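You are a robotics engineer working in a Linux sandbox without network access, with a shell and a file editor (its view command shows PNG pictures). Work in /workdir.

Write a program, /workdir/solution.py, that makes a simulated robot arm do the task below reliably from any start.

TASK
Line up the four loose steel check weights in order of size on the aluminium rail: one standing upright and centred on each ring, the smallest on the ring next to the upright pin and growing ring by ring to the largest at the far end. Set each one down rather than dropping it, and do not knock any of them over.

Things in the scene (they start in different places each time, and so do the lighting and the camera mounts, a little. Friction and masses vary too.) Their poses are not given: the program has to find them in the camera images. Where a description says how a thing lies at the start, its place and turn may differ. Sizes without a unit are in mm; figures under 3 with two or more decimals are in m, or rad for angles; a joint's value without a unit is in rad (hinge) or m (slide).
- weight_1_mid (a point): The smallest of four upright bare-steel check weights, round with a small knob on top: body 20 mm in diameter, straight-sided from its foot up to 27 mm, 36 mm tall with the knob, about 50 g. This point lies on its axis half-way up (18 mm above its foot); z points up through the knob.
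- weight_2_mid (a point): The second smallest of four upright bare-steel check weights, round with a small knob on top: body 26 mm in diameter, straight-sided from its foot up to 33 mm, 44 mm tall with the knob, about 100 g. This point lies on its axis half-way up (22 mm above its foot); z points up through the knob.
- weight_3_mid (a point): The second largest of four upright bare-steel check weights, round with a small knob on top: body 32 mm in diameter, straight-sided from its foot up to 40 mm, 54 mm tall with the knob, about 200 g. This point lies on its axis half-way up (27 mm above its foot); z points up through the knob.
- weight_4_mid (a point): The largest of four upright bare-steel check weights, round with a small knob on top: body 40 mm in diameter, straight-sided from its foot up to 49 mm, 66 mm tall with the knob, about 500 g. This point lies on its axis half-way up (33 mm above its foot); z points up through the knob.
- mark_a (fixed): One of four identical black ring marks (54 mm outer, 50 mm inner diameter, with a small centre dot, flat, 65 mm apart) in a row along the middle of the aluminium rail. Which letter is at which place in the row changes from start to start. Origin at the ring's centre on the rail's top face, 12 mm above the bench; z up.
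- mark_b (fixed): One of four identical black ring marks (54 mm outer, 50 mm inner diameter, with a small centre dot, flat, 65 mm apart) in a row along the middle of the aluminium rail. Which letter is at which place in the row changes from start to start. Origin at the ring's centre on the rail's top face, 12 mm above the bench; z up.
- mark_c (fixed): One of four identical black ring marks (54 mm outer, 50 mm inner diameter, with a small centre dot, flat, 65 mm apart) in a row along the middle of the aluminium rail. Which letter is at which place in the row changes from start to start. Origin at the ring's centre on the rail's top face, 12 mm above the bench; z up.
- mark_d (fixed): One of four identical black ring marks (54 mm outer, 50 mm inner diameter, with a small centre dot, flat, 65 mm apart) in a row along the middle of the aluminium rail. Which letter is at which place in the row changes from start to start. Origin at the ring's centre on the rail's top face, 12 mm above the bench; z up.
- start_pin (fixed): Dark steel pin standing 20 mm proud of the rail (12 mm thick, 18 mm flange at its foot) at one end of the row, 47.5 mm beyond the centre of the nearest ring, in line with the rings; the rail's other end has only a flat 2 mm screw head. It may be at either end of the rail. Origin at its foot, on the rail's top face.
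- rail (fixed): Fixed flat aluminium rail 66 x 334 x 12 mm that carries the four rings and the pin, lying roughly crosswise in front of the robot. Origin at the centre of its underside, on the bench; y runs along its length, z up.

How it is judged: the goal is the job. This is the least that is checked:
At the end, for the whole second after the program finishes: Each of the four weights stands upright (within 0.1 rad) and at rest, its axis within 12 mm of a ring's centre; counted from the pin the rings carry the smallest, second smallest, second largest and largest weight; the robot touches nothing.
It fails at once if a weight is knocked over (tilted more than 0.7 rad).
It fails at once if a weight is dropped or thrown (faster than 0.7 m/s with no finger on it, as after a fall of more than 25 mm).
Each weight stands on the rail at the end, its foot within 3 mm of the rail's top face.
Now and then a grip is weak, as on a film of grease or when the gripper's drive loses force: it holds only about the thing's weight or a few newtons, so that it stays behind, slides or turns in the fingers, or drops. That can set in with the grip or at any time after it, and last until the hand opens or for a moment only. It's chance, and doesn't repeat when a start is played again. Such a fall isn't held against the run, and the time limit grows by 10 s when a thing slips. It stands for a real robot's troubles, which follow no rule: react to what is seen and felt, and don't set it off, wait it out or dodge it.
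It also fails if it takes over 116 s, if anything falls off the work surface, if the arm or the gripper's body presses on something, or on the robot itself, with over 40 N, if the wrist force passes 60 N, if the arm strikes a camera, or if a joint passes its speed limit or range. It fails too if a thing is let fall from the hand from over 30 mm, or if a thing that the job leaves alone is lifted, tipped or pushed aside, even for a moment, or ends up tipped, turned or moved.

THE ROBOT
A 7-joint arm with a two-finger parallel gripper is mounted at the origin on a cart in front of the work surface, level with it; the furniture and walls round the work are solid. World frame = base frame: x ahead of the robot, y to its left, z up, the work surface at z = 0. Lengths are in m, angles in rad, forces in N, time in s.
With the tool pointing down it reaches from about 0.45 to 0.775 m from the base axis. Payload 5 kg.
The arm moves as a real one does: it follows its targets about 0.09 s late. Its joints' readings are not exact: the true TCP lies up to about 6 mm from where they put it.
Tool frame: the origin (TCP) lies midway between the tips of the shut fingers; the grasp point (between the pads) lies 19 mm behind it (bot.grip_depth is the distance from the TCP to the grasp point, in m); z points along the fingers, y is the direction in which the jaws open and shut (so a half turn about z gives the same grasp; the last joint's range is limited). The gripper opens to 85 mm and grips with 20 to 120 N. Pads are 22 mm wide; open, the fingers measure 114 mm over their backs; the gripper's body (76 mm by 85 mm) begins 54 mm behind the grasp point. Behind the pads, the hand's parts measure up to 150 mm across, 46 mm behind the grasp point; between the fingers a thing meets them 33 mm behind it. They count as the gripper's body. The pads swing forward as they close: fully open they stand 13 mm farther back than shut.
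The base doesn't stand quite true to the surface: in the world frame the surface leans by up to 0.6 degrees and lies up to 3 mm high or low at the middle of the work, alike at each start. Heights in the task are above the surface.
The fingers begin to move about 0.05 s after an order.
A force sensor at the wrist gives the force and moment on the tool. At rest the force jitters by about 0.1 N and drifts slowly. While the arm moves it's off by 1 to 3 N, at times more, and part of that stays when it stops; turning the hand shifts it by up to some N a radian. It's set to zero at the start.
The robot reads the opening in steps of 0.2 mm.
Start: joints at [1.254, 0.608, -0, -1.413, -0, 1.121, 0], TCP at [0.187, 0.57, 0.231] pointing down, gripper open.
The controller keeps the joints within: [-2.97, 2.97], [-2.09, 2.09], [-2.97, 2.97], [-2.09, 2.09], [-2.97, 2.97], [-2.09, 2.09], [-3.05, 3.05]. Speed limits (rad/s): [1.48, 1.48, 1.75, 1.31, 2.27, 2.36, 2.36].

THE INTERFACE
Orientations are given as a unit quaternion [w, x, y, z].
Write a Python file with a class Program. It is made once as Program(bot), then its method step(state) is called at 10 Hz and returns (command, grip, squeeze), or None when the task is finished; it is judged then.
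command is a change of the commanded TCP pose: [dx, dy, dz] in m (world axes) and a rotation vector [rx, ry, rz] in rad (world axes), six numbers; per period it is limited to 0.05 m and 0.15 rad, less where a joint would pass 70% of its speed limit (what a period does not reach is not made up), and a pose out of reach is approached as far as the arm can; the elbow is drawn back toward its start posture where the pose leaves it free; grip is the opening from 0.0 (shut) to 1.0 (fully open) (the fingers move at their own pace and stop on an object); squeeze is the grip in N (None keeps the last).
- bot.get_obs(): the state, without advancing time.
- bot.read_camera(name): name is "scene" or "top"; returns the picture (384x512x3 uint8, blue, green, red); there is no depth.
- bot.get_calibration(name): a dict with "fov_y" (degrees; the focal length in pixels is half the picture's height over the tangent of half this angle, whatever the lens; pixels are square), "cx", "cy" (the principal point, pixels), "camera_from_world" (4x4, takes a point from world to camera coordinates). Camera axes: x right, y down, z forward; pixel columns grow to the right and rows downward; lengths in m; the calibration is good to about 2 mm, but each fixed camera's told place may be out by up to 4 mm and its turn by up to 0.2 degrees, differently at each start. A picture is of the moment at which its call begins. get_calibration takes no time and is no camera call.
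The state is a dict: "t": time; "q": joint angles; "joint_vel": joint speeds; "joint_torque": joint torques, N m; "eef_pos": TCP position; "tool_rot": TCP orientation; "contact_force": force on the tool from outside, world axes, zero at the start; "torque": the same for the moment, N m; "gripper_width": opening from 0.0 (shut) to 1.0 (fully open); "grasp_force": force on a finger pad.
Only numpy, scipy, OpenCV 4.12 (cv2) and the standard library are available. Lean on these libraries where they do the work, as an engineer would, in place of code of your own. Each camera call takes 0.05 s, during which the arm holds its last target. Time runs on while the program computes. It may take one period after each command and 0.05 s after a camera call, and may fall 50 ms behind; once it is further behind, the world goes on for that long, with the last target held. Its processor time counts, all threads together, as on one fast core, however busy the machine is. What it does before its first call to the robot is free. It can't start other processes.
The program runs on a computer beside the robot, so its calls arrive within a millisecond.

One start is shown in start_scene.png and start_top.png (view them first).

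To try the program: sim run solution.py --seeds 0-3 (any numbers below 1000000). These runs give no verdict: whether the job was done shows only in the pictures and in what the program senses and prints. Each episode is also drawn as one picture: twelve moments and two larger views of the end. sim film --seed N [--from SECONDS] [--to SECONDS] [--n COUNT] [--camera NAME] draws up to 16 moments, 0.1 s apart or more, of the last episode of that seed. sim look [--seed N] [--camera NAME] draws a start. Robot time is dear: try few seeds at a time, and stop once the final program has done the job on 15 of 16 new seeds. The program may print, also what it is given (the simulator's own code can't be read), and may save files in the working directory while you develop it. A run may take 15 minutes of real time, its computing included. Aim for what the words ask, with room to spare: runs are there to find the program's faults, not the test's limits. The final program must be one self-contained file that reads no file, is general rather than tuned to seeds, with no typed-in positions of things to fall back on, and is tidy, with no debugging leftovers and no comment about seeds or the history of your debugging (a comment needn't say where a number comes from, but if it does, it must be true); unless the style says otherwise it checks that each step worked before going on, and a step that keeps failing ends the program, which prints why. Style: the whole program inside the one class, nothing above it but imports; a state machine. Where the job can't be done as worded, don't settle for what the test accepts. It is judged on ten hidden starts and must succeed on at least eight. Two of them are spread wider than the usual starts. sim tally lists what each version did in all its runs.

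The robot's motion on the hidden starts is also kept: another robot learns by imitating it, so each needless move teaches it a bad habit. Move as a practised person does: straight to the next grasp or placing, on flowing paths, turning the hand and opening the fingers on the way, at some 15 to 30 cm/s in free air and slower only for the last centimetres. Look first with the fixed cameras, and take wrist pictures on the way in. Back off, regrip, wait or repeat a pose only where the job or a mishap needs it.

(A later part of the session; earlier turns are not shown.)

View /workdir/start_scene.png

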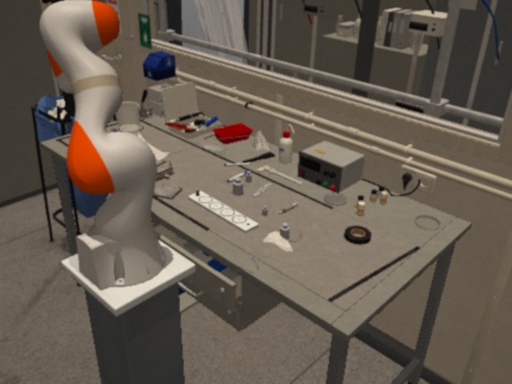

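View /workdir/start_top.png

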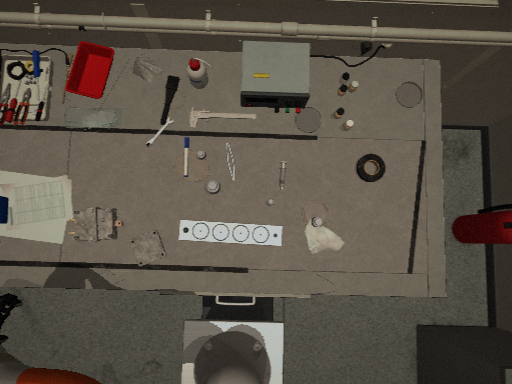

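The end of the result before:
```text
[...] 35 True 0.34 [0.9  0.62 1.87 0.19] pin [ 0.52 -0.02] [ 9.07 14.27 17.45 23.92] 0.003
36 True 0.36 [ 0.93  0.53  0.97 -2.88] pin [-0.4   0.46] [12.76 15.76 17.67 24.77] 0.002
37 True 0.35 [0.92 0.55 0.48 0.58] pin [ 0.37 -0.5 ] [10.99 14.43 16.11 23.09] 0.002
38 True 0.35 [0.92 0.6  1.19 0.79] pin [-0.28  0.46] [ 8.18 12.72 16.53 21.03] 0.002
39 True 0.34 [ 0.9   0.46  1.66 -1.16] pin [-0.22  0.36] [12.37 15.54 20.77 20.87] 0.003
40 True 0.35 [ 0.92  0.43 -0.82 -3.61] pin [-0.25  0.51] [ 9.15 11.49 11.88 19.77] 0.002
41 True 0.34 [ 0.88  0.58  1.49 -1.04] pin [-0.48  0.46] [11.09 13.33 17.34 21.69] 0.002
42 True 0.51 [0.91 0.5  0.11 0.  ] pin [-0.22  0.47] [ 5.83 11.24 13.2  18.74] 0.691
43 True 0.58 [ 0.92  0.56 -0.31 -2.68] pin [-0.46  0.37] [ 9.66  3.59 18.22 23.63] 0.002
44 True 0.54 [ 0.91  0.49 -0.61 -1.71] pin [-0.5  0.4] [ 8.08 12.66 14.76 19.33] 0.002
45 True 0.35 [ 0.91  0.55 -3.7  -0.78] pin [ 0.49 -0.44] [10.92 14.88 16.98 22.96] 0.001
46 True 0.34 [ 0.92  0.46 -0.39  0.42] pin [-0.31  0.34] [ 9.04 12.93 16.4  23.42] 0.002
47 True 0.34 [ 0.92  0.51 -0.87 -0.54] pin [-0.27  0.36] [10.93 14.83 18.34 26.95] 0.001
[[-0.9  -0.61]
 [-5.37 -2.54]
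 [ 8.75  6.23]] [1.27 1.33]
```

```bash
cd /workdir; cp visfull.py exp1.py; cat >> exp1.py <<'E'

    def __init__(s,bot):
        s.bot=bot;s.matrix={};s.view={};s.background={};s.steel={};s.log=[];s.pics=[]
        s.snap('start')
        print(s.survey(),s.weights,s.rings,s.info)
        o=bot.get_obs();s.p=o['eef_pos'].copy();y=Rotation.from_quat(o['tool_rot'],scalar_first=True).as_matrix()[:,1];s.yaw=np.arctan2(y[1],y[0])
        s.g=1;s.tag='';s.gen=s.run()
    def snap(s,n):
        s.pics.append((n,s.bot.get_obs(),s.bot.read_camera('top'),s.bot.read_camera('scene')))
    def go(s,p,yaw,v):
        p0=s.p.copy();y0=s.yaw;n=int(np.linalg.norm(p-p0)/v*15)+2
        for i in range(1,n+1):
            u=i/n;u=u*u*(3-2*u);yield s.to(p0+(p-p0)*u,y0+(yaw-y0)*u)
    def to(s,p,y):
        c=np.r_[p-s.p,0,0,y-s.yaw];s.p=p;s.yaw=y;return c,s.g,40
    def wait(s,n):
        for i in range(n): yield s.to(s.p,s.yaw)
    def run(s):
        yaw=s.rail_angle-np.pi/2
        for k in (3,2,1,0):
            s.tag='go';s.g=(2*s.RADIUS[k]+.03)/.085
            yield from s.go(np.r_[s.weights[k],.1],yaw,.3)
            yield from s.wait(4)
            print('drift',(s.o['eef_pos']-s.p).round(4));s.p=s.o['eef_pos'].copy()
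            h=s.SHOULDER[k]*.35
            yield from s.go(np.r_[s.weights[k],h],yaw,.15)
            yield from s.wait(2); s.snap('open%d'%k)
            s.tag='close'
            for i in range(10):
                s.g=max(0,s.g-.06);yield from s.wait(1)
            s.g=0
            yield from s.wait(2); s.snap('shut%d'%k);s.tag='lift'
            yield from s.go(np.r_[s.weights[k],.1+h],yaw,.15)
            yield from s.go(np.r_[s.rings[k],.1+h],yaw,.2)
            yield from s.wait(3);s.p=s.o['eef_pos'].copy()
            yield from s.go(np.r_[s.rings[k],.025+h],yaw,.15);s.tag='touch'
            yield from s.wait(2);s.snap('hover%d'%k);f=s.o['contact_force'][2]
            for i in range(25):
                yield s.to(s.p-[0,0,.001],yaw)
                if s.o['contact_force'][2]-f>4:break
            yield from s.wait(3)
            print('touch',k,s.o['eef_pos'][2]-h-.012,s.o['contact_force']);s.snap('down%d'%k)
            s.g=(2*s.RADIUS[k]+.03)/.085;s.tag='open'
            yield from s.wait(6)
            yield from s.go(np.r_[s.rings[k],.1],yaw,.15)
        yield from s.go(np.r_[.35,.45,.15],yaw,.3);s.snap('end')
        import pickle;pickle.dump(dict(log=s.log,pics=s.pics,cal={c:s.bot.get_calibration(c) for c in s.CAMERAS},w=s.weights,r=s.rings),open('/workdir/data/e%d.pkl'%(s.rings[0,0]*1000),'wb'))
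    def step(s,o):
        s.o=o;s.log.append((s.tag,s.p.copy(),s.g,o));return next(s.gen,None)
E
sim run exp1.py --seeds 0-1; ls data/e* pics
```

```text
seed 0: stopped at 14.71 s: the force at the wrist passed 60 N (14.71 s, 0.25 s of it while the program computed)
  peaks (forces smoothed over 0.04 s; joint_speed as a share of its limit): {'wrist_N': 62.04, 'joint_speed': 0.44}
  printed:
    True [[ 0.68946184 -0.09715365]
     [ 0.66572724  0.07111169]
     [ 0.65467257  0.23197159]
     [ 0.58140469 -0.31729621]] [[ 0.49665163  0.07314812]
     [ 0.48396647  0.00939793]
     [ 0.47128131 -0.05435226]
     [ 0.45859614 -0.11810245]] (np.float64(0.910339240749291), np.float64(0.5535621059705709), array([-0.21826438, -0.92224427]))
    drift [-0. -0. -0.]
seed 1: stopped at 13.74 s: the force at the wrist passed 60 N (13.74 s, 0.27 s of it while the program computed)
  peaks (forces smoothed over 0.04 s; joint_speed as a share of its limit): {'wrist_N': 61.02, 'joint_speed': 0.36}
  printed:
    True [[ 0.55080957  0.14747687]
     [ 0.57793072 -0.2502916 ]
     [ 0.59465859 -0.04741457]
     [ 0.64070376  0.15292997]] [[ 0.42609695  0.13500796]
     [ 0.42942347  0.07009314]
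     [ 0.43274999  0.00517832]
     [ 0.4360765  -0.05973651]] (np.float64(0.914933136241134), np.float64(0.5581103575873839), array([ 1.5507906 , -1.41608362]))
    drift [-0.  0. -0.]
seed 0 drawn, picture: /workdir/pics/film_50_0.png
seed 1 drawn, picture: /workdir/pics/film_50_1.png
2 run
pics:
film_50_0.png
film_50_1.png
full.png
look_1.png
scene0.png
scene1.png
show.png
top0.png
top1.png
z.png
ls: cannot access 'data/e*': No such file or directory
```

```bash
cd /workdir; sed -i 's/return c,s.g,40/return c,s.g,(20 if s.tag=="touch" else 40)/; s/for i in range(25):/for i in range(70):/; s/\[0,0,.001\]/[0,0,.0004]/; s/\.025+h/.022+h/; s/-f>4/-f>2/' exp1.py; sim run exp1.py --seeds 0; cat > pl.py <<'E'
import pickle,sys,numpy as np
np.set_printoptions(precision=1,suppress=True,linewidth=200)
d=pickle.load(open(sys.argv[1],'rb'))
for tag,p,g,o in d['log']:
    if float(sys.argv[2])<=o['t']<=float(sys.argv[3]): print('%.2f'%o['t'],tag,p*1000,(o['eef_pos']-p)*1000,'g %.1f %.1f gf %.1f'%(g*85,o['gripper_width']*85,o['grasp_force']),o['contact_force'],o['torque']*100)
E
python3 pl.py data/e496.pkl 0 19
```

View /workdir/pics/film_50_0.png

```text
seed 0: ran (65.16 s, 0.26 s of it while the program computed)
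  peaks (forces smoothed over 0.04 s; joint_speed as a share of its limit): {'wrist_N': 31.24, 'joint_speed': 0.67}
  printed:
    True [[ 0.68946184 -0.09715365]
     [ 0.66572724  0.07111169]
     [ 0.65467257  0.23197159]
     [ 0.58140469 -0.31729621]] [[ 0.49665163  0.07314812]
     [ 0.48396647  0.00939793]
     [ 0.47128131 -0.05435226]
     [ 0.45859614 -0.11810245]] (np.float64(0.910339240749291), np.float64(0.5535621059705709), array([-0.21826438, -0.92224427]))
    drift [-0. -0. -0.]
    touch 3 0.0006133973354008511 [-1.80212735  0.52145001  6.54581244]
    drift [ 0.0001 -0.      0.0001]
    touch 2 -0.003592034499959835 [-4.49866188  0.6751038  23.4696369 ]
    drift [ 0.0001 -0.      0.    ]
    touch 1 -0.0015983665455875182 [-4.59640942e+00  5.42265785e-03  2.29431766e+01]
    drift [ 0. -0.  0.]
    touch 0 -0.002697400861826453 [-7.01918287 -0.89087384 30.2901061 ]
seed 0 drawn, picture: /workdir/pics/film_51_0.png
1 run
0.56  [186.9 570.1 231.3] [0. 0. 0.] g 85.0 85.1 gf 0.0 [-0.3 -0.1  0.1] [-1.   0.4  0.6]
0.66 go [187.4 569.1 231.2] [-0.3  0.7  0.1] g 70.0 79.6 gf 0.0 [-0.2  0.2  0.2] [ 0.6  1.3 -1. ]
0.76 go [188.7 566.1 230.7] [-1.   2.1  0.3] g 70.0 70.2 gf 0.0 [-0.7  0.3  0.1] [ 1.8  1.6 -0.3]
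0.86 go [190.8 561.3 230. ] [-1.6  3.6  0.5] g 70.0 70.0 gf 0.0 [ 0.1 -0.4  0.1] [ 0.7 -0.6 -1.8]
0.96 go [193.8 554.6 229. ] [-2.2  5.   0.7] g 70.0 70.0 gf 0.0 [-0.7  0.3 -0. ] [ 4.7 -1.1  1. ]
1.06 go [197.5 546.2 227.8] [-2.8  6.3  0.9] g 70.0 70.0 gf 0.0 [-0.5  0.7 -0.1] [ 2.4  1.6 -0.5]
1.16 go [202.  536.2 226.3] [-3.4  7.6  1.1] g 70.0 70.0 gf 0.0 [-0.1  0.2 -0. ] [3.  1.  0.6]
1.26 go [207.2 524.6 224.6] [-3.9  8.8  1.3] g 70.0 70.0 gf 0.0 [-0.4  0.4  0.1] [ 3.6  0.6 -0.1]
1.36 go [213.  511.5 222.6] [-4.4 10.   1.5] g 70.0 70.0 gf 0.0 [-0.4  1.4 -0.7] [3.3 0.2 1. ]
1.46 go [219.4 497.  220.5] [-4.8 11.1  1.6] g 70.0 70.0 gf 0.0 [-0.1  0.1 -0.7] [2.1 0.  0.8]
1.56 go [226.5 481.2 218.2] [-5.2 12.1  1.8] g 70.0 70.0 gf 0.0 [-0.9  0.7 -0.1] [ 1.   1.3 -0.6]
1.66 go [234.  464.1 215.6] [-5.6 13.1  1.9] g 70.0 70.0 gf 0.0 [0.1 0.6 0.2] [4.8 1.2 0.2]
1.76 go [242.2 445.9 212.9] [-6.  14.   2.1] g 70.0 70.0 gf 0.0 [-0.3  0.7 -0.9] [ 2.7 -0.9 -0. ]
1.86 go [250.7 426.5 210.1] [-6.4 14.8  2.2] g 70.0 70.0 gf 0.0 [ 0.4 -0.4 -0.3] [ 1.  -0.2 -1.4]
1.96 go [259.8 406.2 207.1] [-6.7 15.6  2.3] g 70.0 70.0 gf 0.0 [ 0.5 -0.3 -0.2] [ 2.5 -0.4 -0.5]
2.06 go [269.2 385.  203.9] [-7.  16.3  2.4] g 70.0 70.0 gf 0.0 [-0.1  0.4 -0.1] [ 0.6 -2.  -0. ]
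2.16 go [279.  362.9 200.7] [-7.2 17.   2.5] g 70.0 70.0 gf 0.0 [-0.6  0.6 -0.5] [-0.9 -0.8  0.5]
2.26 go [289.2 340.1 197.3] [-7.5 17.6  2.6] g 70.0 70.0 gf 0.0 [0.2 0.7 0.5] [0.1 1.2 0.7]
2.36 go [299.6 316.5 193.8] [-7.7 18.1  2.7] g 70.0 70.0 gf 0.0 [-0.6  0.7 -0.5] [ 1.8  0.4 -2.4]
2.46 go [310.4 292.4 190.2] [-7.9 18.6  2.7] g 70.0 70.0 gf 0.0 [-0.1  0.4 -0.6] [1.4 0.5 0.1]
2.56 go [321.3 267.7 186.6] [-8.  19.   2.8] g 70.0 70.0 gf 0.0 [-0.1  0.3  0.4] [0.4 2.  0. ]
2.66 go [332.5 242.7 182.9] [-8.2 19.3  2.9] g 70.0 70.0 gf 0.0 [-0.1  0.4 -0. ] [-0.   0.4 -1.4]
2.76 go [343.8 217.2 179.1] [-8.3 19.6  2.9] g 70.0 70.0 gf 0.0 [ 0.9  1.4 -1.1] [ 1.8 -1.3  0.5]
2.86 go [355.2 191.5 175.3] [-8.4 19.9  2.9] g 70.0 70.0 gf 0.0 [-0.2 -0.   0.2] [ 1.5  1.  -1.7]
2.96 go [366.8 165.5 171.4] [-8.5 20.1  3. ] g 70.0 70.0 gf 0.0 [-0.3  0.4  0.3] [ 0.7 -2.1  0.6]
3.06 go [378.4 139.5 167.6] [-8.5 20.2  3. ] g 70.0 70.0 gf 0.0 [0.3 0.3 0.6] [ 1.6 -1.9 -0.3]
3.16 go [390.  113.4 163.7] [-8.6 20.3  2.9] g 70.0 70.0 gf 0.0 [-0.5  0.2 -0.8] [ 1.2 -1.9  0.5]
3.26 go [401.5  87.3 159.9] [-8.6 20.3  3. ] g 70.0 70.0 gf 0.0 [0.5 0.6 0.1] [ 1.8  0.6 -0.2]
3.36 go [413.1  61.4 156. ] [-8.5 20.2  3. ] g 70.0 70.0 gf 0.0 [-0.4 -0.8 -0.6] [ 0.2  1.8 -0.9]
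3.46 go [424.5  35.6 152.2] [-8.5 20.1  3. ] g 70.0 70.0 gf 0.0 [-0.1  0.7  0.4] [ 5.   1.5 -1.5]
3.56 go [435.8  10.2 148.5] [-8.4 19.8  3. ] g 70.0 70.0 gf 0.0 [ 0.5 -1.1 -0.6] [-1.7  1.4  1.7]
3.66 go [447.  -14.9 144.7] [-8.3 19.6  2.9] g 70.0 70.0 gf 0.0 [-0.6 -0.3 -0.7] [ 1.4 -1.3 -0.6]
3.76 go [457.9 -39.6 141.1] [-8.1 19.2  2.9] g 70.0 70.0 gf 0.0 [ 0.4 -0.1  0.6] [-1.1 -0.8  1.1]
3.86 go [468.7 -63.7 137.5] [-8.  18.9  2.8] g 70.0 70.0 gf 0.0 [ 0.1  0.1 -0.1] [-0.2 -1.1  0.3]
3.96 go [479.1 -87.2 134. ] [-7.8 18.3  2.8] g 70.0 70.0 gf 0.0 [-0.3  0.6 -0.2] [ 0.2 -1.4 -0.7]
4.06 go [ 489.3 -110.1  130.7] [-7.6 17.8  2.7] g 70.0 70.0 gf 0.0 [ 0.1 -0.1  0.9] [ 2.5 -2.2 -1.8]
4.16 go [ 499.1 -132.2  127.4] [-7.3 17.2  2.6] g 70.0 70.0 gf 0.0 [ 0.  -1.6 -0.5] [-0.5 -0.7 -1.9]
4.26 go [ 508.5 -153.4  124.3] [-7.1 16.5  2.5] g 70.0 70.0 gf 0.0 [ 0.3 -0.8  0.3] [ 0.1 -1.4 -0.5]
4.36 go [ 517.6 -173.7  121.2] [-6.8 15.8  2.4] g 70.0 70.0 gf 0.0 [-0.2  0.  -0.8] [ 1.2  1.  -1.6]
4.46 go [ 526.2 -193.   118.4] [-6.5 15.   2.3] g 70.0 70.0 gf 0.0 [ 0.6  0.5 -0.4] [-1.1 -0.3 -0.9]
4.56 go [ 534.3 -211.3  115.7] [-6.1 14.2  2.1] g 70.0 70.0 gf 0.0 [ 0.5  1.  -0.8] [ 0.7 -2.1 -0.6]
4.66 go [ 541.9 -228.3  113.2] [-5.7 13.3  2. ] g 70.0 70.0 gf 0.0 [ 0.2 -0.4 -0.2] [ 0.2 -0.4  1.6]
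4.76 go [ 548.9 -244.1  110.8] [-5.3 12.3  1.8] g 70.0 70.0 gf 0.0 [-0.2 -0.5 -0.2] [-0.3 -0.5 -0. ]
4.86 go [ 555.3 -258.6  108.7] [-4.9 11.3  1.7] g 70.0 70.0 gf 0.0 [ 0.1 -0.6 -0.5] [-1.4  1.   0.3]
4.96 go [ 561.1 -271.7  106.7] [-4.4 10.2  1.5] g 70.0 70.0 gf 0.0 [-0.2 -0.1  0. ] [-0.6  1.8 -0.9]
5.06 go [ 566.3 -283.3  105. ] [-4.   9.1  1.3] g 70.0 70.0 gf 0.0 [-0.  -0.6 -0.7] [-1.7  0.3  0.3]
5.16 go [ 570.8 -293.4  103.5] [-3.4  7.8  1.2] g 70.0 70.0 gf 0.0 [-1.3 -0.6 -1. ] [-1.2  2.4 -0.1]
5.26 go [ 574.5 -301.8  102.3] [-2.9  6.6  1. ] g 70.0 70.0 gf 0.0 [ 0.  -0.7  0.1] [-1.4  0.1  0.5]
5.36 go [ 577.5 -308.4  101.3] [-2.3  5.3  0.8] g 70.0 70.0 gf 0.0 [-0.2  0.1  0.4] [-0.4  0.4 -0.1]
5.46 go [ 579.6 -313.3  100.6] [-1.7  3.9  0.6] g 70.0 70.0 gf 0.0 [-0.6 -0.4 -0.1] [-1.8  0.7 -0.5]
5.56 go [ 581.  -316.3  100.1] [-1.1  2.4  0.3] g 70.0 70.0 gf 0.0 [-0.1 -0.   0.2] [-0.4 -0.8  0.9]
5.66 go [ 581.4 -317.3  100. ] [-0.5  0.9  0.1] g 70.0 70.0 gf 0.0 [ 0.1 -0.1 -0.2] [-1.9 -0.4  0.9]
5.76 go [ 581.4 -317.3  100. ] [-0.1  0.1 -0. ] g 70.0 70.0 gf 0.0 [ 0.  -0.1 -0.2] [-1.  -0.2  0.7]
5.86 go [ 581.4 -317.3  100. ] [-0. -0. -0.] g 70.0 70.0 gf 0.0 [-0.1  0.4 -0.1] [ 0.8 -1.1 -0.3]
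5.96 go [ 581.4 -317.3  100. ] [ 0. -0. -0.] g 70.0 70.0 gf 0.0 [-0.3  0.4 -0.4] [-0.8 -1.  -0.9]
6.06 go [ 581.4 -317.3  100. ] [-0. -0. -0.] g 70.0 70.0 gf 0.0 [-0.1  0.2 -0.1] [ 1.4 -2.2 -1. ]
6.16 go [ 581.4 -317.3   97.7] [ 0.  -0.   1.6] g 70.0 70.0 gf 0.0 [-0.2  0.3  0.3] [ 1.4 -0.6  0.1]
6.26 go [ 581.4 -317.3   91.4] [ 0.1 -0.1  4.6] g 70.0 70.0 gf 0.0 [-0.6 -0.2  0.5] [ 1.1  0.  -0.4]
6.36 go [ 581.4 -317.3   82.1] [ 0.1 -0.1  6.9] g 70.0 70.0 gf 0.0 [-0.2 -0.2  0.4] [ 0.5  0.1 -0.5]
6.46 go [ 581.4 -317.3   70.8] [ 0.1 -0.1  8.5] g 70.0 70.0 gf 0.0 [-0.4 -0.1  0. ] [ 1.   0.7 -0.8]
6.56 go [ 581.4 -317.3   58.6] [ 0.1 -0.   9.4] g 70.0 70.0 gf 0.0 [-1.3 -0.8 -0.2] [-0.8  1.1 -1.5]
6.66 go [ 581.4 -317.3   46.3] [ 0.1 -0.   9.4] g 70.0 70.0 gf 0.0 [0.7 0.4 0.1] [ 1.5  0.7 -1.8]
6.76 go [ 581.4 -317.3   35. ] [ 0.  -0.   8.7] g 70.0 70.0 gf 0.0 [-0.6 -0.   0.1] [0.8 1.3 0.4]
6.86 go [ 581.4 -317.3   25.8] [-0.   0.   7.3] g 70.0 70.0 gf 0.0 [-0.2  0.1  0.2] [ 1.9 -0.8 -0.3]
6.96 go [ 581.4 -317.3   19.5] [-0.1  0.   5.1] g 70.0 70.0 gf 0.0 [-0.7 -0.1 -0.4] [ 0.3 -0.5  1.4]
7.06 go [ 581.4 -317.3   17.1] [-0.1  0.1  2.1] g 70.0 70.0 gf 0.0 [-0.4  0.1 -0.5] [-0.6  1.8 -0.7]
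7.16 go [ 581.4 -317.3   17.1] [-0.1  0.1  0.2] g 70.0 70.0 gf 0.0 [-0.2  0.5  0.1] [0.2 1.8 0.9]
7.26 go [ 581.4 -317.3   17.1] [-0.  0. -0.] g 70.0 70.0 gf 0.0 [-0.4  0.3  0.1] [ 0.5  2.8 -0. ]
7.46 close [ 581.4 -317.3   17.1] [0. 0. 0.] g 64.9 65.5 gf 0.0 [-0.3  0.3  0.1] [-2.5  0.8 -0.6]
7.56 close [ 581.4 -317.3   17.1] [0. 0. 0.] g 59.8 60.4 gf 0.0 [-0.   0.2 -0. ] [ 1.4  0.9 -0.4]
7.66 close [ 581.4 -317.3   17.1] [ 0. -0.  0.] g 54.7 55.1 gf 0.0 [-0.1  0.5 -0.1] [2.4 0.2 0.4]
7.76 close [ 581.4 -317.3   17.1] [ 0. -0.  0.] g 49.6 50.0 gf 0.0 [-0.   0.5 -0.2] [ 0.5 -2.4 -0.2]
7.86 close [ 581.4 -317.3   17.1] [0. 0. 0.] g 44.5 44.9 gf 0.0 [-0.2  0.2 -0.1] [ 1.  -0.5 -0.1]
7.96 close [ 581.4 -317.3   17.1] [-0.1  0.   0. ] g 39.4 40.0 gf 0.0 [-0.   0.1 -0.2] [ 0.6 -2.  -1.3]
8.06 close [ 581.4 -317.3   17.1] [ 0.1 -0.1  0.2] g 34.3 38.8 gf 40.4 [-0.7  0.6  2.6] [ 7.3 19.5  0.9]
8.16 close [ 581.4 -317.3   17.1] [ 0.1 -0.1  0.2] g 29.2 38.8 gf 40.6 [-0.6  0.4  4.5] [ 2.9 13.1 -0.7]
8.26 close [ 581.4 -317.3   17.1] [ 0.1 -0.1  0.2] g 24.1 38.8 gf 40.6 [-0.2  0.5  4.6] [ 3.4 15.4  1.2]
8.36 close [ 581.4 -317.3   17.1] [ 0.1 -0.1  0.2] g 19.0 38.8 gf 40.6 [-0.6  0.3  4.5] [ 2.1 16.6  0.4]
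8.46 close [ 581.4 -317.3   17.1] [ 0.1 -0.1  0.2] g 0.0 38.8 gf 40.6 [-0.5  0.6  4.6] [ 4.9 15.3 -0.2]
8.56 close [ 581.4 -317.3   17.1] [ 0.1 -0.1  0.2] g 0.0 38.8 gf 40.6 [-0.4  0.5  4.8] [ 3.7 15.7  2.8]
8.76 lift [ 581.4 -317.3   19.1] [-0.1  0.1 -1.4] g 0.0 38.8 gf 40.7 [ 0.2  0.7 -5.6] [ 1.9  1.6 -1.7]
8.86 lift [ 581.4 -317.3   24.6] [-0.3  0.2 -4.2] g 0.0 38.8 gf 40.7 [-0.4  0.2 -6.2] [ 3.6 -0.1 -0.2]
8.96 lift [ 581.4 -317.3   32.8] [-0.3  0.2 -6.4] g 0.0 38.8 gf 40.7 [-0.5 -0.5 -5.7] [1.6 1.  2.5]
9.06 lift [ 581.4 -317.3   43.1] [-0.2  0.1 -8. ] g 0.0 38.8 gf 40.7 [-1.  -0.1 -5.5] [1.1 0.5 0. ]
9.16 lift [ 581.4 -317.3   54.8] [-0.2  0.1 -9.1] g 0.0 38.8 gf 40.7 [ 0.2  0.3 -5.3] [ 2.2  1.1 -0.7]
9.26 lift [ 581.4 -317.3   67.2] [-0.1  0.1 -9.7] g 0.0 38.8 gf 40.7 [-0.2  0.1 -5. ] [ 1.8 -0.3  1. ]
9.36 lift [ 581.4 -317.3   79.5] [-0.1  0.1 -9.7] g 0.0 38.8 gf 40.7 [ 0.1  0.8 -5.4] [ 3.3 -1.8 -1.4]
9.46 lift [ 581.4 -317.3   91.2] [-0.1  0.1 -9.3] g 0.0 38.8 gf 40.7 [-0.2 -0.3 -4.6] [1.1 0.1 0.4]
9.56 lift [ 581.4 -317.3  101.5] [-0.1  0.1 -8.2] g 0.0 38.8 gf 40.7 [ 0.   0.2 -5. ] [-0.5  0.5 -0.2]
9.66 lift [ 581.4 -317.3  109.7] [-0.1  0.  -6.7] g 0.0 38.8 gf 40.7 [ 0.1 -0.7 -4.5] [-0.3 -2.4  0.5]
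9.76 lift [ 581.4 -317.3  115.2] [-0.1  0.  -4.6] g 0.0 38.8 gf 40.7 [-0.  -0.1 -4.6] [ 0.9 -1.  -0. ]
9.86 lift [ 581.4 -317.3  117.2] [-0.  0. -2.] g 0.0 38.8 gf 40.7 [-0.6  0.1 -4.5] [ 1.8 -0.4 -0.9]
9.96 lift [ 580.4 -315.7  117.2] [ 0.7 -1.  -0.4] g 0.0 38.8 gf 40.7 [-0.1 -0.5 -4.6] [-2.6 -1.   0.1]
10.06 lift [ 577.6 -311.1  117.2] [ 1.8 -3.2 -0.3] g 0.0 38.8 gf 40.7 [ 0.6  0.3 -4.9] [-1.7 -4.7 -0.2]
10.16 lift [ 573.2 -304.   117.2] [ 3.1 -5.2 -0.3] g 0.0 38.8 gf 40.7 [ 0.   0.1 -5.5] [-3.1 -2.7  0.5]
10.26 lift [ 567.4 -294.5  117.2] [ 4.2 -7.  -0.2] g 0.0 38.8 gf 40.7 [-0.8 -0.3 -5.5] [-3.  -1.5  2.4]
10.36 lift [ 560.4 -283.2  117.2] [ 5.2 -8.5 -0.2] g 0.0 38.8 gf 40.7 [ 0.1 -1.1 -5. ] [-3.8 -2.  -0.1]
10.46 lift [ 552.4 -270.2  117.2] [ 6.  -9.7 -0.2] g 0.0 38.8 gf 40.7 [ 0.3 -0.  -5.6] [ 1.3 -2.4 -0.1]
10.56 lift [ 543.7 -256.1  117.2] [  6.6 -10.7  -0.2] g 0.0 38.8 gf 40.7 [ 0.3 -0.1 -4.9] [ 2.3 -2.6  2.8]
10.66 lift [ 534.4 -241.1  117.2] [  7.  -11.4  -0.2] g 0.0 38.8 gf 40.7 [ 0.9 -1.  -4.7] [-0.5  0.2 -0.5]
10.76 lift [ 524.8 -225.6  117.2] [  7.3 -11.8  -0.2] g 0.0 38.8 gf 40.7 [-0.9 -0.8 -4.3] [ 1.9 -1.3  2.6]
10.86 lift [ 515.2 -209.8  117.2] [  7.4 -11.9  -0.2] g 0.0 38.8 gf 40.7 [-0.5 -0.5 -5.3] [ 3.5 -0.3 -1. ]
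10.96 lift [ 505.6 -194.3  117.2] [  7.4 -11.8  -0.1] g 0.0 38.8 gf 40.7 [ 0.8  0.1 -5.7] [ 0.4 -2.7 -0.4]
11.06 lift [ 496.3 -179.3  117.2] [  7.1 -11.5  -0.1] g 0.0 38.8 gf 40.7 [ 0.3  0.3 -4.9] [ 3.4 -1.   0.4]
11.16 lift [ 487.6 -165.1  117.2] [  6.7 -10.8  -0.1] g 0.0 38.8 gf 40.7 [-1.   0.9 -5.8] [3.1 1.6 1.8]
11.26 lift [ 479.6 -152.2  117.2] [ 6.1 -9.9 -0.1] g 0.0 38.8 gf 40.7 [-0.8 -0.3 -4.8] [1.8 2.7 2.3]
11.36 lift [ 472.6 -140.9  117.2] [ 5.4 -8.7 -0.1] g 0.0 38.8 gf 40.7 [-0.6 -0.  -5.1] [ 2.5  1.9 -1.2]
11.46 lift [ 466.8 -131.4  117.2] [ 4.5 -7.3 -0.1] g 0.0 38.8 gf 40.7 [ 0.2 -0.  -5.6] [ 2.6  0.  -0.4]
11.56 lift [ 462.4 -124.3  117.2] [ 3.4 -5.6 -0.1] g 0.0 38.8 gf 40.7 [-0.8  0.3 -4.9] [4.8 4.8 1.8]
11.66 lift [ 459.6 -119.7  117.2] [ 2.2 -3.6 -0.1] g 0.0 38.8 gf 40.7 [-0.3  0.2 -4.6] [ 7.1  3.1 -0.3]
11.76 lift [ 458.6 -118.1  117.2] [ 0.8 -1.4 -0.1] g 0.0 38.8 gf 40.7 [-0.6  0.3 -4.8] [4.9 3.1 0.5]
11.86 lift [ 458.6 -118.1  117.2] [-0.  -0.1 -0.1] g 0.0 38.8 gf 40.7 [-0.3  0.5 -5. ] [2.8 1.6 1.2]
11.96 lift [ 458.6 -118.1  117.2] [-0.1  0.  -0.1] g 0.0 38.8 gf 40.7 [ 0.3  0.1 -5.3] [ 3.7 -0.4  1.1]
12.06 lift [ 458.6 -118.1  117.2] [-0.1  0.  -0.1] g 0.0 38.8 gf 40.7 [ 0.3  0.2 -5.3] [ 1.1 -1.6 -1.6]
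12.16 lift [ 458.5 -118.1  114.4] [ 0.1 -0.   1.8] g 0.0 38.8 gf 40.7 [ 0.   0.3 -5. ] [-0.3 -0.8 -1.3]
12.26 lift [ 458.5 -118.1  107.2] [ 0.1 -0.   5.1] g 0.0 38.8 gf 40.7 [-0.3  0.9 -4.3] [2.6 1.2 1.8]
12.36 lift [ 458.5 -118.1   96.8] [ 0.1 -0.   7.7] g 0.0 38.8 gf 40.7 [ 0.2  0.5 -4.9] [3.1 0.8 0.5]
12.46 lift [ 458.5 -118.1   84.6] [ 0.1 -0.   9.3] g 0.0 38.8 gf 40.7 [-0.8  0.5 -4.3] [ 0.4 -1.1  0.3]
12.56 lift [ 458.5 -118.1   71.6] [ 0.1 -0.   9.9] g 0.0 38.8 gf 40.7 [-0.3  1.  -5. ] [1.4 0.5 1.1]
12.66 lift [ 458.6 -118.1   59.3] [ 0.  -0.   9.5] g 0.0 38.8 gf 40.7 [ 0.2 -0.1 -4.8] [ 2.7 -2.6 -0.3]
12.76 lift [ 458.6 -118.1   49. ] [-0.   0.   8.1] g 0.0 38.8 gf 40.7 [-0.5  0.2 -5. ] [3.5 2.1 0.6]
12.86 lift [ 458.6 -118.1   41.8] [-0.1  0.   5.8] g 0.0 38.8 gf 40.7 [-0.6 -0.1 -5.9] [ 1.9  1.2 -1.4]
12.96 lift [ 458.6 -118.1   39.2] [-0.1  0.   2.5] g 0.0 38.8 gf 40.8 [-0.1 -0.1 -5.4] [2.1 1.2 0.4]
13.06 touch [ 458.6 -118.1   39.2] [-0.1  0.   0.2] g 0.0 38.8 gf 40.8 [-0.   0.1 -5.6] [-0.2 -0.9  0.9]
13.16 touch [ 458.6 -118.1   39.2] [-0.  0.  0.] g 0.0 38.8 gf 40.7 [-0.1  0.1 -4.9] [1.9 0.1 0.5]
13.36 touch [ 458.6 -118.1   38.8] [ 0.  -0.   0.3] g 0.0 38.8 gf 40.5 [-0.2  0.3 -4.9] [ 1.3  0.1 -0.4]
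13.46 touch [ 458.6 -118.1   38.4] [0.  0.  0.3] g 0.0 38.8 gf 40.5 [-0.5  0.4 -4.9] [2.5 2.  0.4]
13.56 touch [ 458.6 -118.1   38. ] [0.  0.  0.3] g 0.0 38.8 gf 40.5 [-0.5  0.2 -4.8] [ 3.   0.6 -0.2]
13.66 touch [ 458.6 -118.1   37.6] [0.  0.  0.3] g 0.0 38.8 gf 40.5 [-0.1 -0.1 -4.9] [ 1.2 -0.  -0.6]
13.76 touch [ 458.6 -118.1   37.2] [0.  0.  0.3] g 0.0 38.8 gf 40.5 [-0.2  0.1 -5.1] [ 2.1 -0.8 -0.1]
13.86 touch [ 458.6 -118.1   36.8] [0.  0.  0.3] g 0.0 38.8 gf 40.5 [-0.5  0.  -5. ] [4.3 2.  0.6]
13.96 touch [ 458.6 -118.1   36.4] [0.  0.  0.3] g 0.0 38.8 gf 40.5 [-0.9  0.3 -4.4] [1.7 2.1 0.4]
14.06 touch [ 458.6 -118.1   36. ] [0.  0.  0.3] g 0.0 38.8 gf 40.5 [-0.5  0.6 -4.8] [3.4 1.2 2.1]
14.16 touch [ 458.6 -118.1   35.6] [0.  0.  0.3] g 0.0 38.8 gf 40.5 [-0.3  0.4 -4.9] [ 3.  -0.7  0. ]
14.26 touch [ 458.6 -118.1   35.2] [0.  0.  0.3] g 0.0 38.8 gf 40.5 [-0.5  0.2 -5. ] [ 3.  -0.3 -0.2]
14.36 touch [ 458.6 -118.1   34.8] [ 0.  -0.   0.3] g 0.0 38.8 gf 40.5 [-0.5  0.1 -5.1] [2.1 0.5 0.3]
14.46 touch [ 458.6 -118.1   34.4] [0.  0.  0.3] g 0.0 38.8 gf 40.5 [-0.2 -0.1 -5. ] [ 0.9 -0.2 -0.3]
14.56 touch [ 458.6 -118.1   34. ] [0.  0.  0.3] g 0.0 38.8 gf 40.5 [-0.4 -0.2 -4.8] [1.4 0.7 0.9]
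14.66 touch [ 458.6 -118.1   33.6] [0.  0.  0.3] g 0.0 38.8 gf 40.5 [-0.6  0.  -5.2] [-1.1  1.3  1.1]
14.76 touch [ 458.6 -118.1   33.2] [ 0.  -0.   0.3] g 0.0 38.8 gf 40.5 [-0.2  0.  -5.2] [ 2.1 -0.3  0.9]
14.86 touch [ 458.6 -118.1   32.8] [0.  0.  0.3] g 0.0 38.8 gf 40.5 [-0.4 -0.1 -5.1] [0.9 1.7 0.7]
14.96 touch [ 458.6 -118.1   32.4] [0.  0.  0.3] g 0.0 38.8 gf 40.5 [-0.3  0.3 -5. ] [ 2.  -0.3  0.2]
15.06 touch [ 458.6 -118.1   32. ] [0.  0.  0.3] g 0.0 38.8 gf 40.5 [-0.3  0.5 -5. ] [ 1.4  1.1 -1.1]
15.16 touch [ 458.6 -118.1   31.6] [0.  0.  0.3] g 0.0 38.8 gf 40.5 [-0.5  0.1 -5.1] [ 1.5  0.7 -0.6]
15.26 touch [ 458.6 -118.1   31.2] [0.  0.  0.3] g 0.0 38.8 gf 40.5 [-0.5 -0.  -4.8] [-0.2  0.4  0.5]
15.36 touch [ 458.6 -118.1   30.8] [0.  0.  0.3] g 0.0 38.8 gf 40.5 [-0.2 -0.2 -5. ] [ 1.7 -0.   2.1]
15.46 touch [ 458.6 -118.1   30.4] [0.  0.  0.3] g 0.0 38.8 gf 40.5 [-0.2  0.2 -4.7] [ 1.4 -0.3 -0.7]
15.56 touch [ 458.6 -118.1   30. ] [0.  0.  0.3] g 0.0 38.8 gf 40.5 [-0.5 -0.5 -5. ] [0.7 0.7 1.7]
15.66 touch [ 458.6 -118.1   29.6] [0.  0.  0.4] g 0.0 38.8 gf 41.6 [-1.   0.3  4.1] [ 5.  30.7  1.6]
15.76 touch [ 458.6 -118.1   29.6] [ 0.1 -0.   0.2] g 0.0 38.8 gf 42.0 [-1.3  0.6  6.4] [ 8.6 37.2  0.3]
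15.86 touch [ 458.6 -118.1   29.6] [ 0.1 -0.   0.2] g 0.0 38.8 gf 42.0 [-1.8  0.5  6.5] [10.6 39.7  2.4]
15.96 touch [ 458.6 -118.1   29.6] [ 0.1 -0.   0.2] g 0.0 38.8 gf 42.0 [-1.8  0.5  6.5] [ 9.4 39.6  2.5]
16.16 open [ 458.6 -118.1   29.6] [ 0.1 -0.   0.2] g 70.0 44.7 gf 0.0 [-0.2  0.4 -0.3] [0.1 1.4 1.3]
16.26 open [ 458.6 -118.1   29.6] [ 0.1 -0.   0.1] g 70.0 59.2 gf 0.0 [ 0.1  0.3 -0.2] [ 0.  -0.5 -1. ]
16.36 open [ 458.6 -118.1   29.6] [ 0.1 -0.   0.1] g 70.0 69.8 gf 0.0 [ 0.1  0.3 -0. ] [ 2.1  1.2 -1.4]
16.46 open [ 458.6 -118.1   29.6] [ 0.1 -0.   0.1] g 70.0 70.0 gf 0.0 [ 0. -0. -0.] [ 2.3  1.7 -0.3]
16.56 open [ 458.6 -118.1   29.6] [ 0.1 -0.   0.1] g 70.0 70.0 gf 0.0 [-0.1  0.  -0.2] [ 0.1 -1.3 -1. ]
16.66 open [ 458.6 -118.1   29.6] [ 0.1 -0.   0.1] g 70.0 70.0 gf 0.0 [-0.   0.1 -0.1] [ 0.3 -0.1  1. ]
16.76 open [ 458.6 -118.1   32. ] [ 0.1 -0.  -1.5] g 70.0 70.0 gf 0.0 [-0.3  0.5 -0.6] [ 2.1 -1.6 -0.8]
16.86 open [ 458.6 -118.1   38.4] [ 0.  -0.  -4.5] g 70.0 70.0 gf 0.0 [ 0.1 -0.  -0.5] [-0.3  0.8 -0.3]
16.96 open [ 458.6 -118.1   47.8] [ 0.1 -0.  -6.8] g 70.0 70.0 gf 0.0 [-0.6 -0.4 -0.7] [-1.5  1.8  0.3]
17.06 open [ 458.6 -118.1   58.9] [ 0.1 -0.  -8.3] g 70.0 70.0 gf 0.0 [ 0.1 -0.2 -0.1] [ 1.1 -0.7 -1.3]
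17.16 open [ 458.6 -118.1   70.6] [ 0.2 -0.  -8.8] g 70.0 70.0 gf 0.0 [-0.5  0.6  0. ] [-0.3  0.8 -0.5]
17.26 open [ 458.6 -118.1   81.7] [ 0.2 -0.  -8.5] g 70.0 70.0 gf 0.0 [-0.2 -0.1 -0.1] [ 0.9 -1.1 -0.1]
17.36 open [ 458.6 -118.1   91.1] [ 0.2 -0.1 -7.2] g 70.0 70.0 gf 0.0 [-0.6 -0.4 -0.3] [-0.7  1.5  0.2]
17.46 open [ 458.6 -118.1   97.6] [ 0.2 -0.1 -5.1] g 70.0 70.0 gf 0.0 [-0.4  0.  -0.3] [-0.8 -0.2  1.1]
17.56 open [ 458.6 -118.1  100. ] [ 0.3 -0.1 -2.1] g 70.0 70.0 gf 0.0 [-0.7  0.3 -0.5] [-1.5  0.1  0. ]
17.66 go [ 459.8 -116.   100. ] [-0.6 -1.5 -0.1] g 62.0 64.3 gf 0.0 [-0.9  0.  -0.1] [-3.4  2.   0.1]
17.76 go [ 463.2 -109.9  100. ] [-2.2 -4.4  0.1] g 62.0 62.0 gf 0.0 [-1.  -0.3 -0.2] [-1.3  1.3 -0.3]
17.86 go [ 468.5 -100.3  100. ] [-3.8 -7.2  0.1] g 62.0 62.0 gf 0.0 [-0.3 -0.  -0.6] [-1.8  1.5 -0.9]
17.96 go [475.7 -87.6 100. ] [-5.1 -9.7  0.1] g 62.0 62.0 gf 0.0 [-1.   0.3  0.6] [-2.2  1.7  0.1]
18.06 go [484.4 -72.1 100. ] [ -6.3 -11.9   0.1] g 62.0 62.0 gf 0.0 [-0.9 -0.3 -0.2] [-1.9  2.8  3.1]
18.16 go [494.4 -54.2 100. ] [ -7.3 -13.7   0.1] g 62.0 62.0 gf 0.0 [-0.8 -0.6 -0.8] [-2.2  0.4  1.4]
18.26 go [505.5 -34.3 100. ] [ -8.1 -15.3   0.1] g 62.0 62.0 gf 0.0 [-0.5 -0.7 -0.2] [-1.7  1.8  0.7]
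18.36 go [517.5 -12.9 100. ] [ -8.8 -16.6   0.1] g 62.0 62.0 gf 0.0 [-0.4 -0.3  1.3] [-3.8  2.6  1.5]
18.46 go [530.2   9.7 100. ] [ -9.3 -17.6   0.1] g 62.0 62.0 gf 0.0 [-0.5 -0.4 -0. ] [-0.4 -1.4 -0.3]
18.56 go [543.3  33.1 100. ] [ -9.6 -18.2   0.1] g 62.0 62.0 gf 0.0 [-1.7 -0.2  1.1] [-1.3  0.9 -1.3]
18.66 go [556.6  56.9 100. ] [ -9.8 -18.5   0.1] g 62.0 62.0 gf 0.0 [ 0.2 -0.  -1. ] [1.3 2.3 1.4]
18.76 go [570.   80.7 100. ] [ -9.8 -18.6   0.1] g 62.0 62.0 gf 0.0 [-0.   0.1  0.8] [0.8 0.3 1.9]
18.86 go [583.1 104.1 100. ] [ -9.7 -18.3   0.1] g 62.0 62.0 gf 0.0 [ 0.   1.4 -0.3] [-0.5  0.1  0.1]
18.96 go [595.7 126.8 100. ] [ -9.4 -17.7   0.1] g 62.0 62.0 gf 0.0 [0.1 0.6 0.1] [ 0.8 -0.4 -1.4]
```

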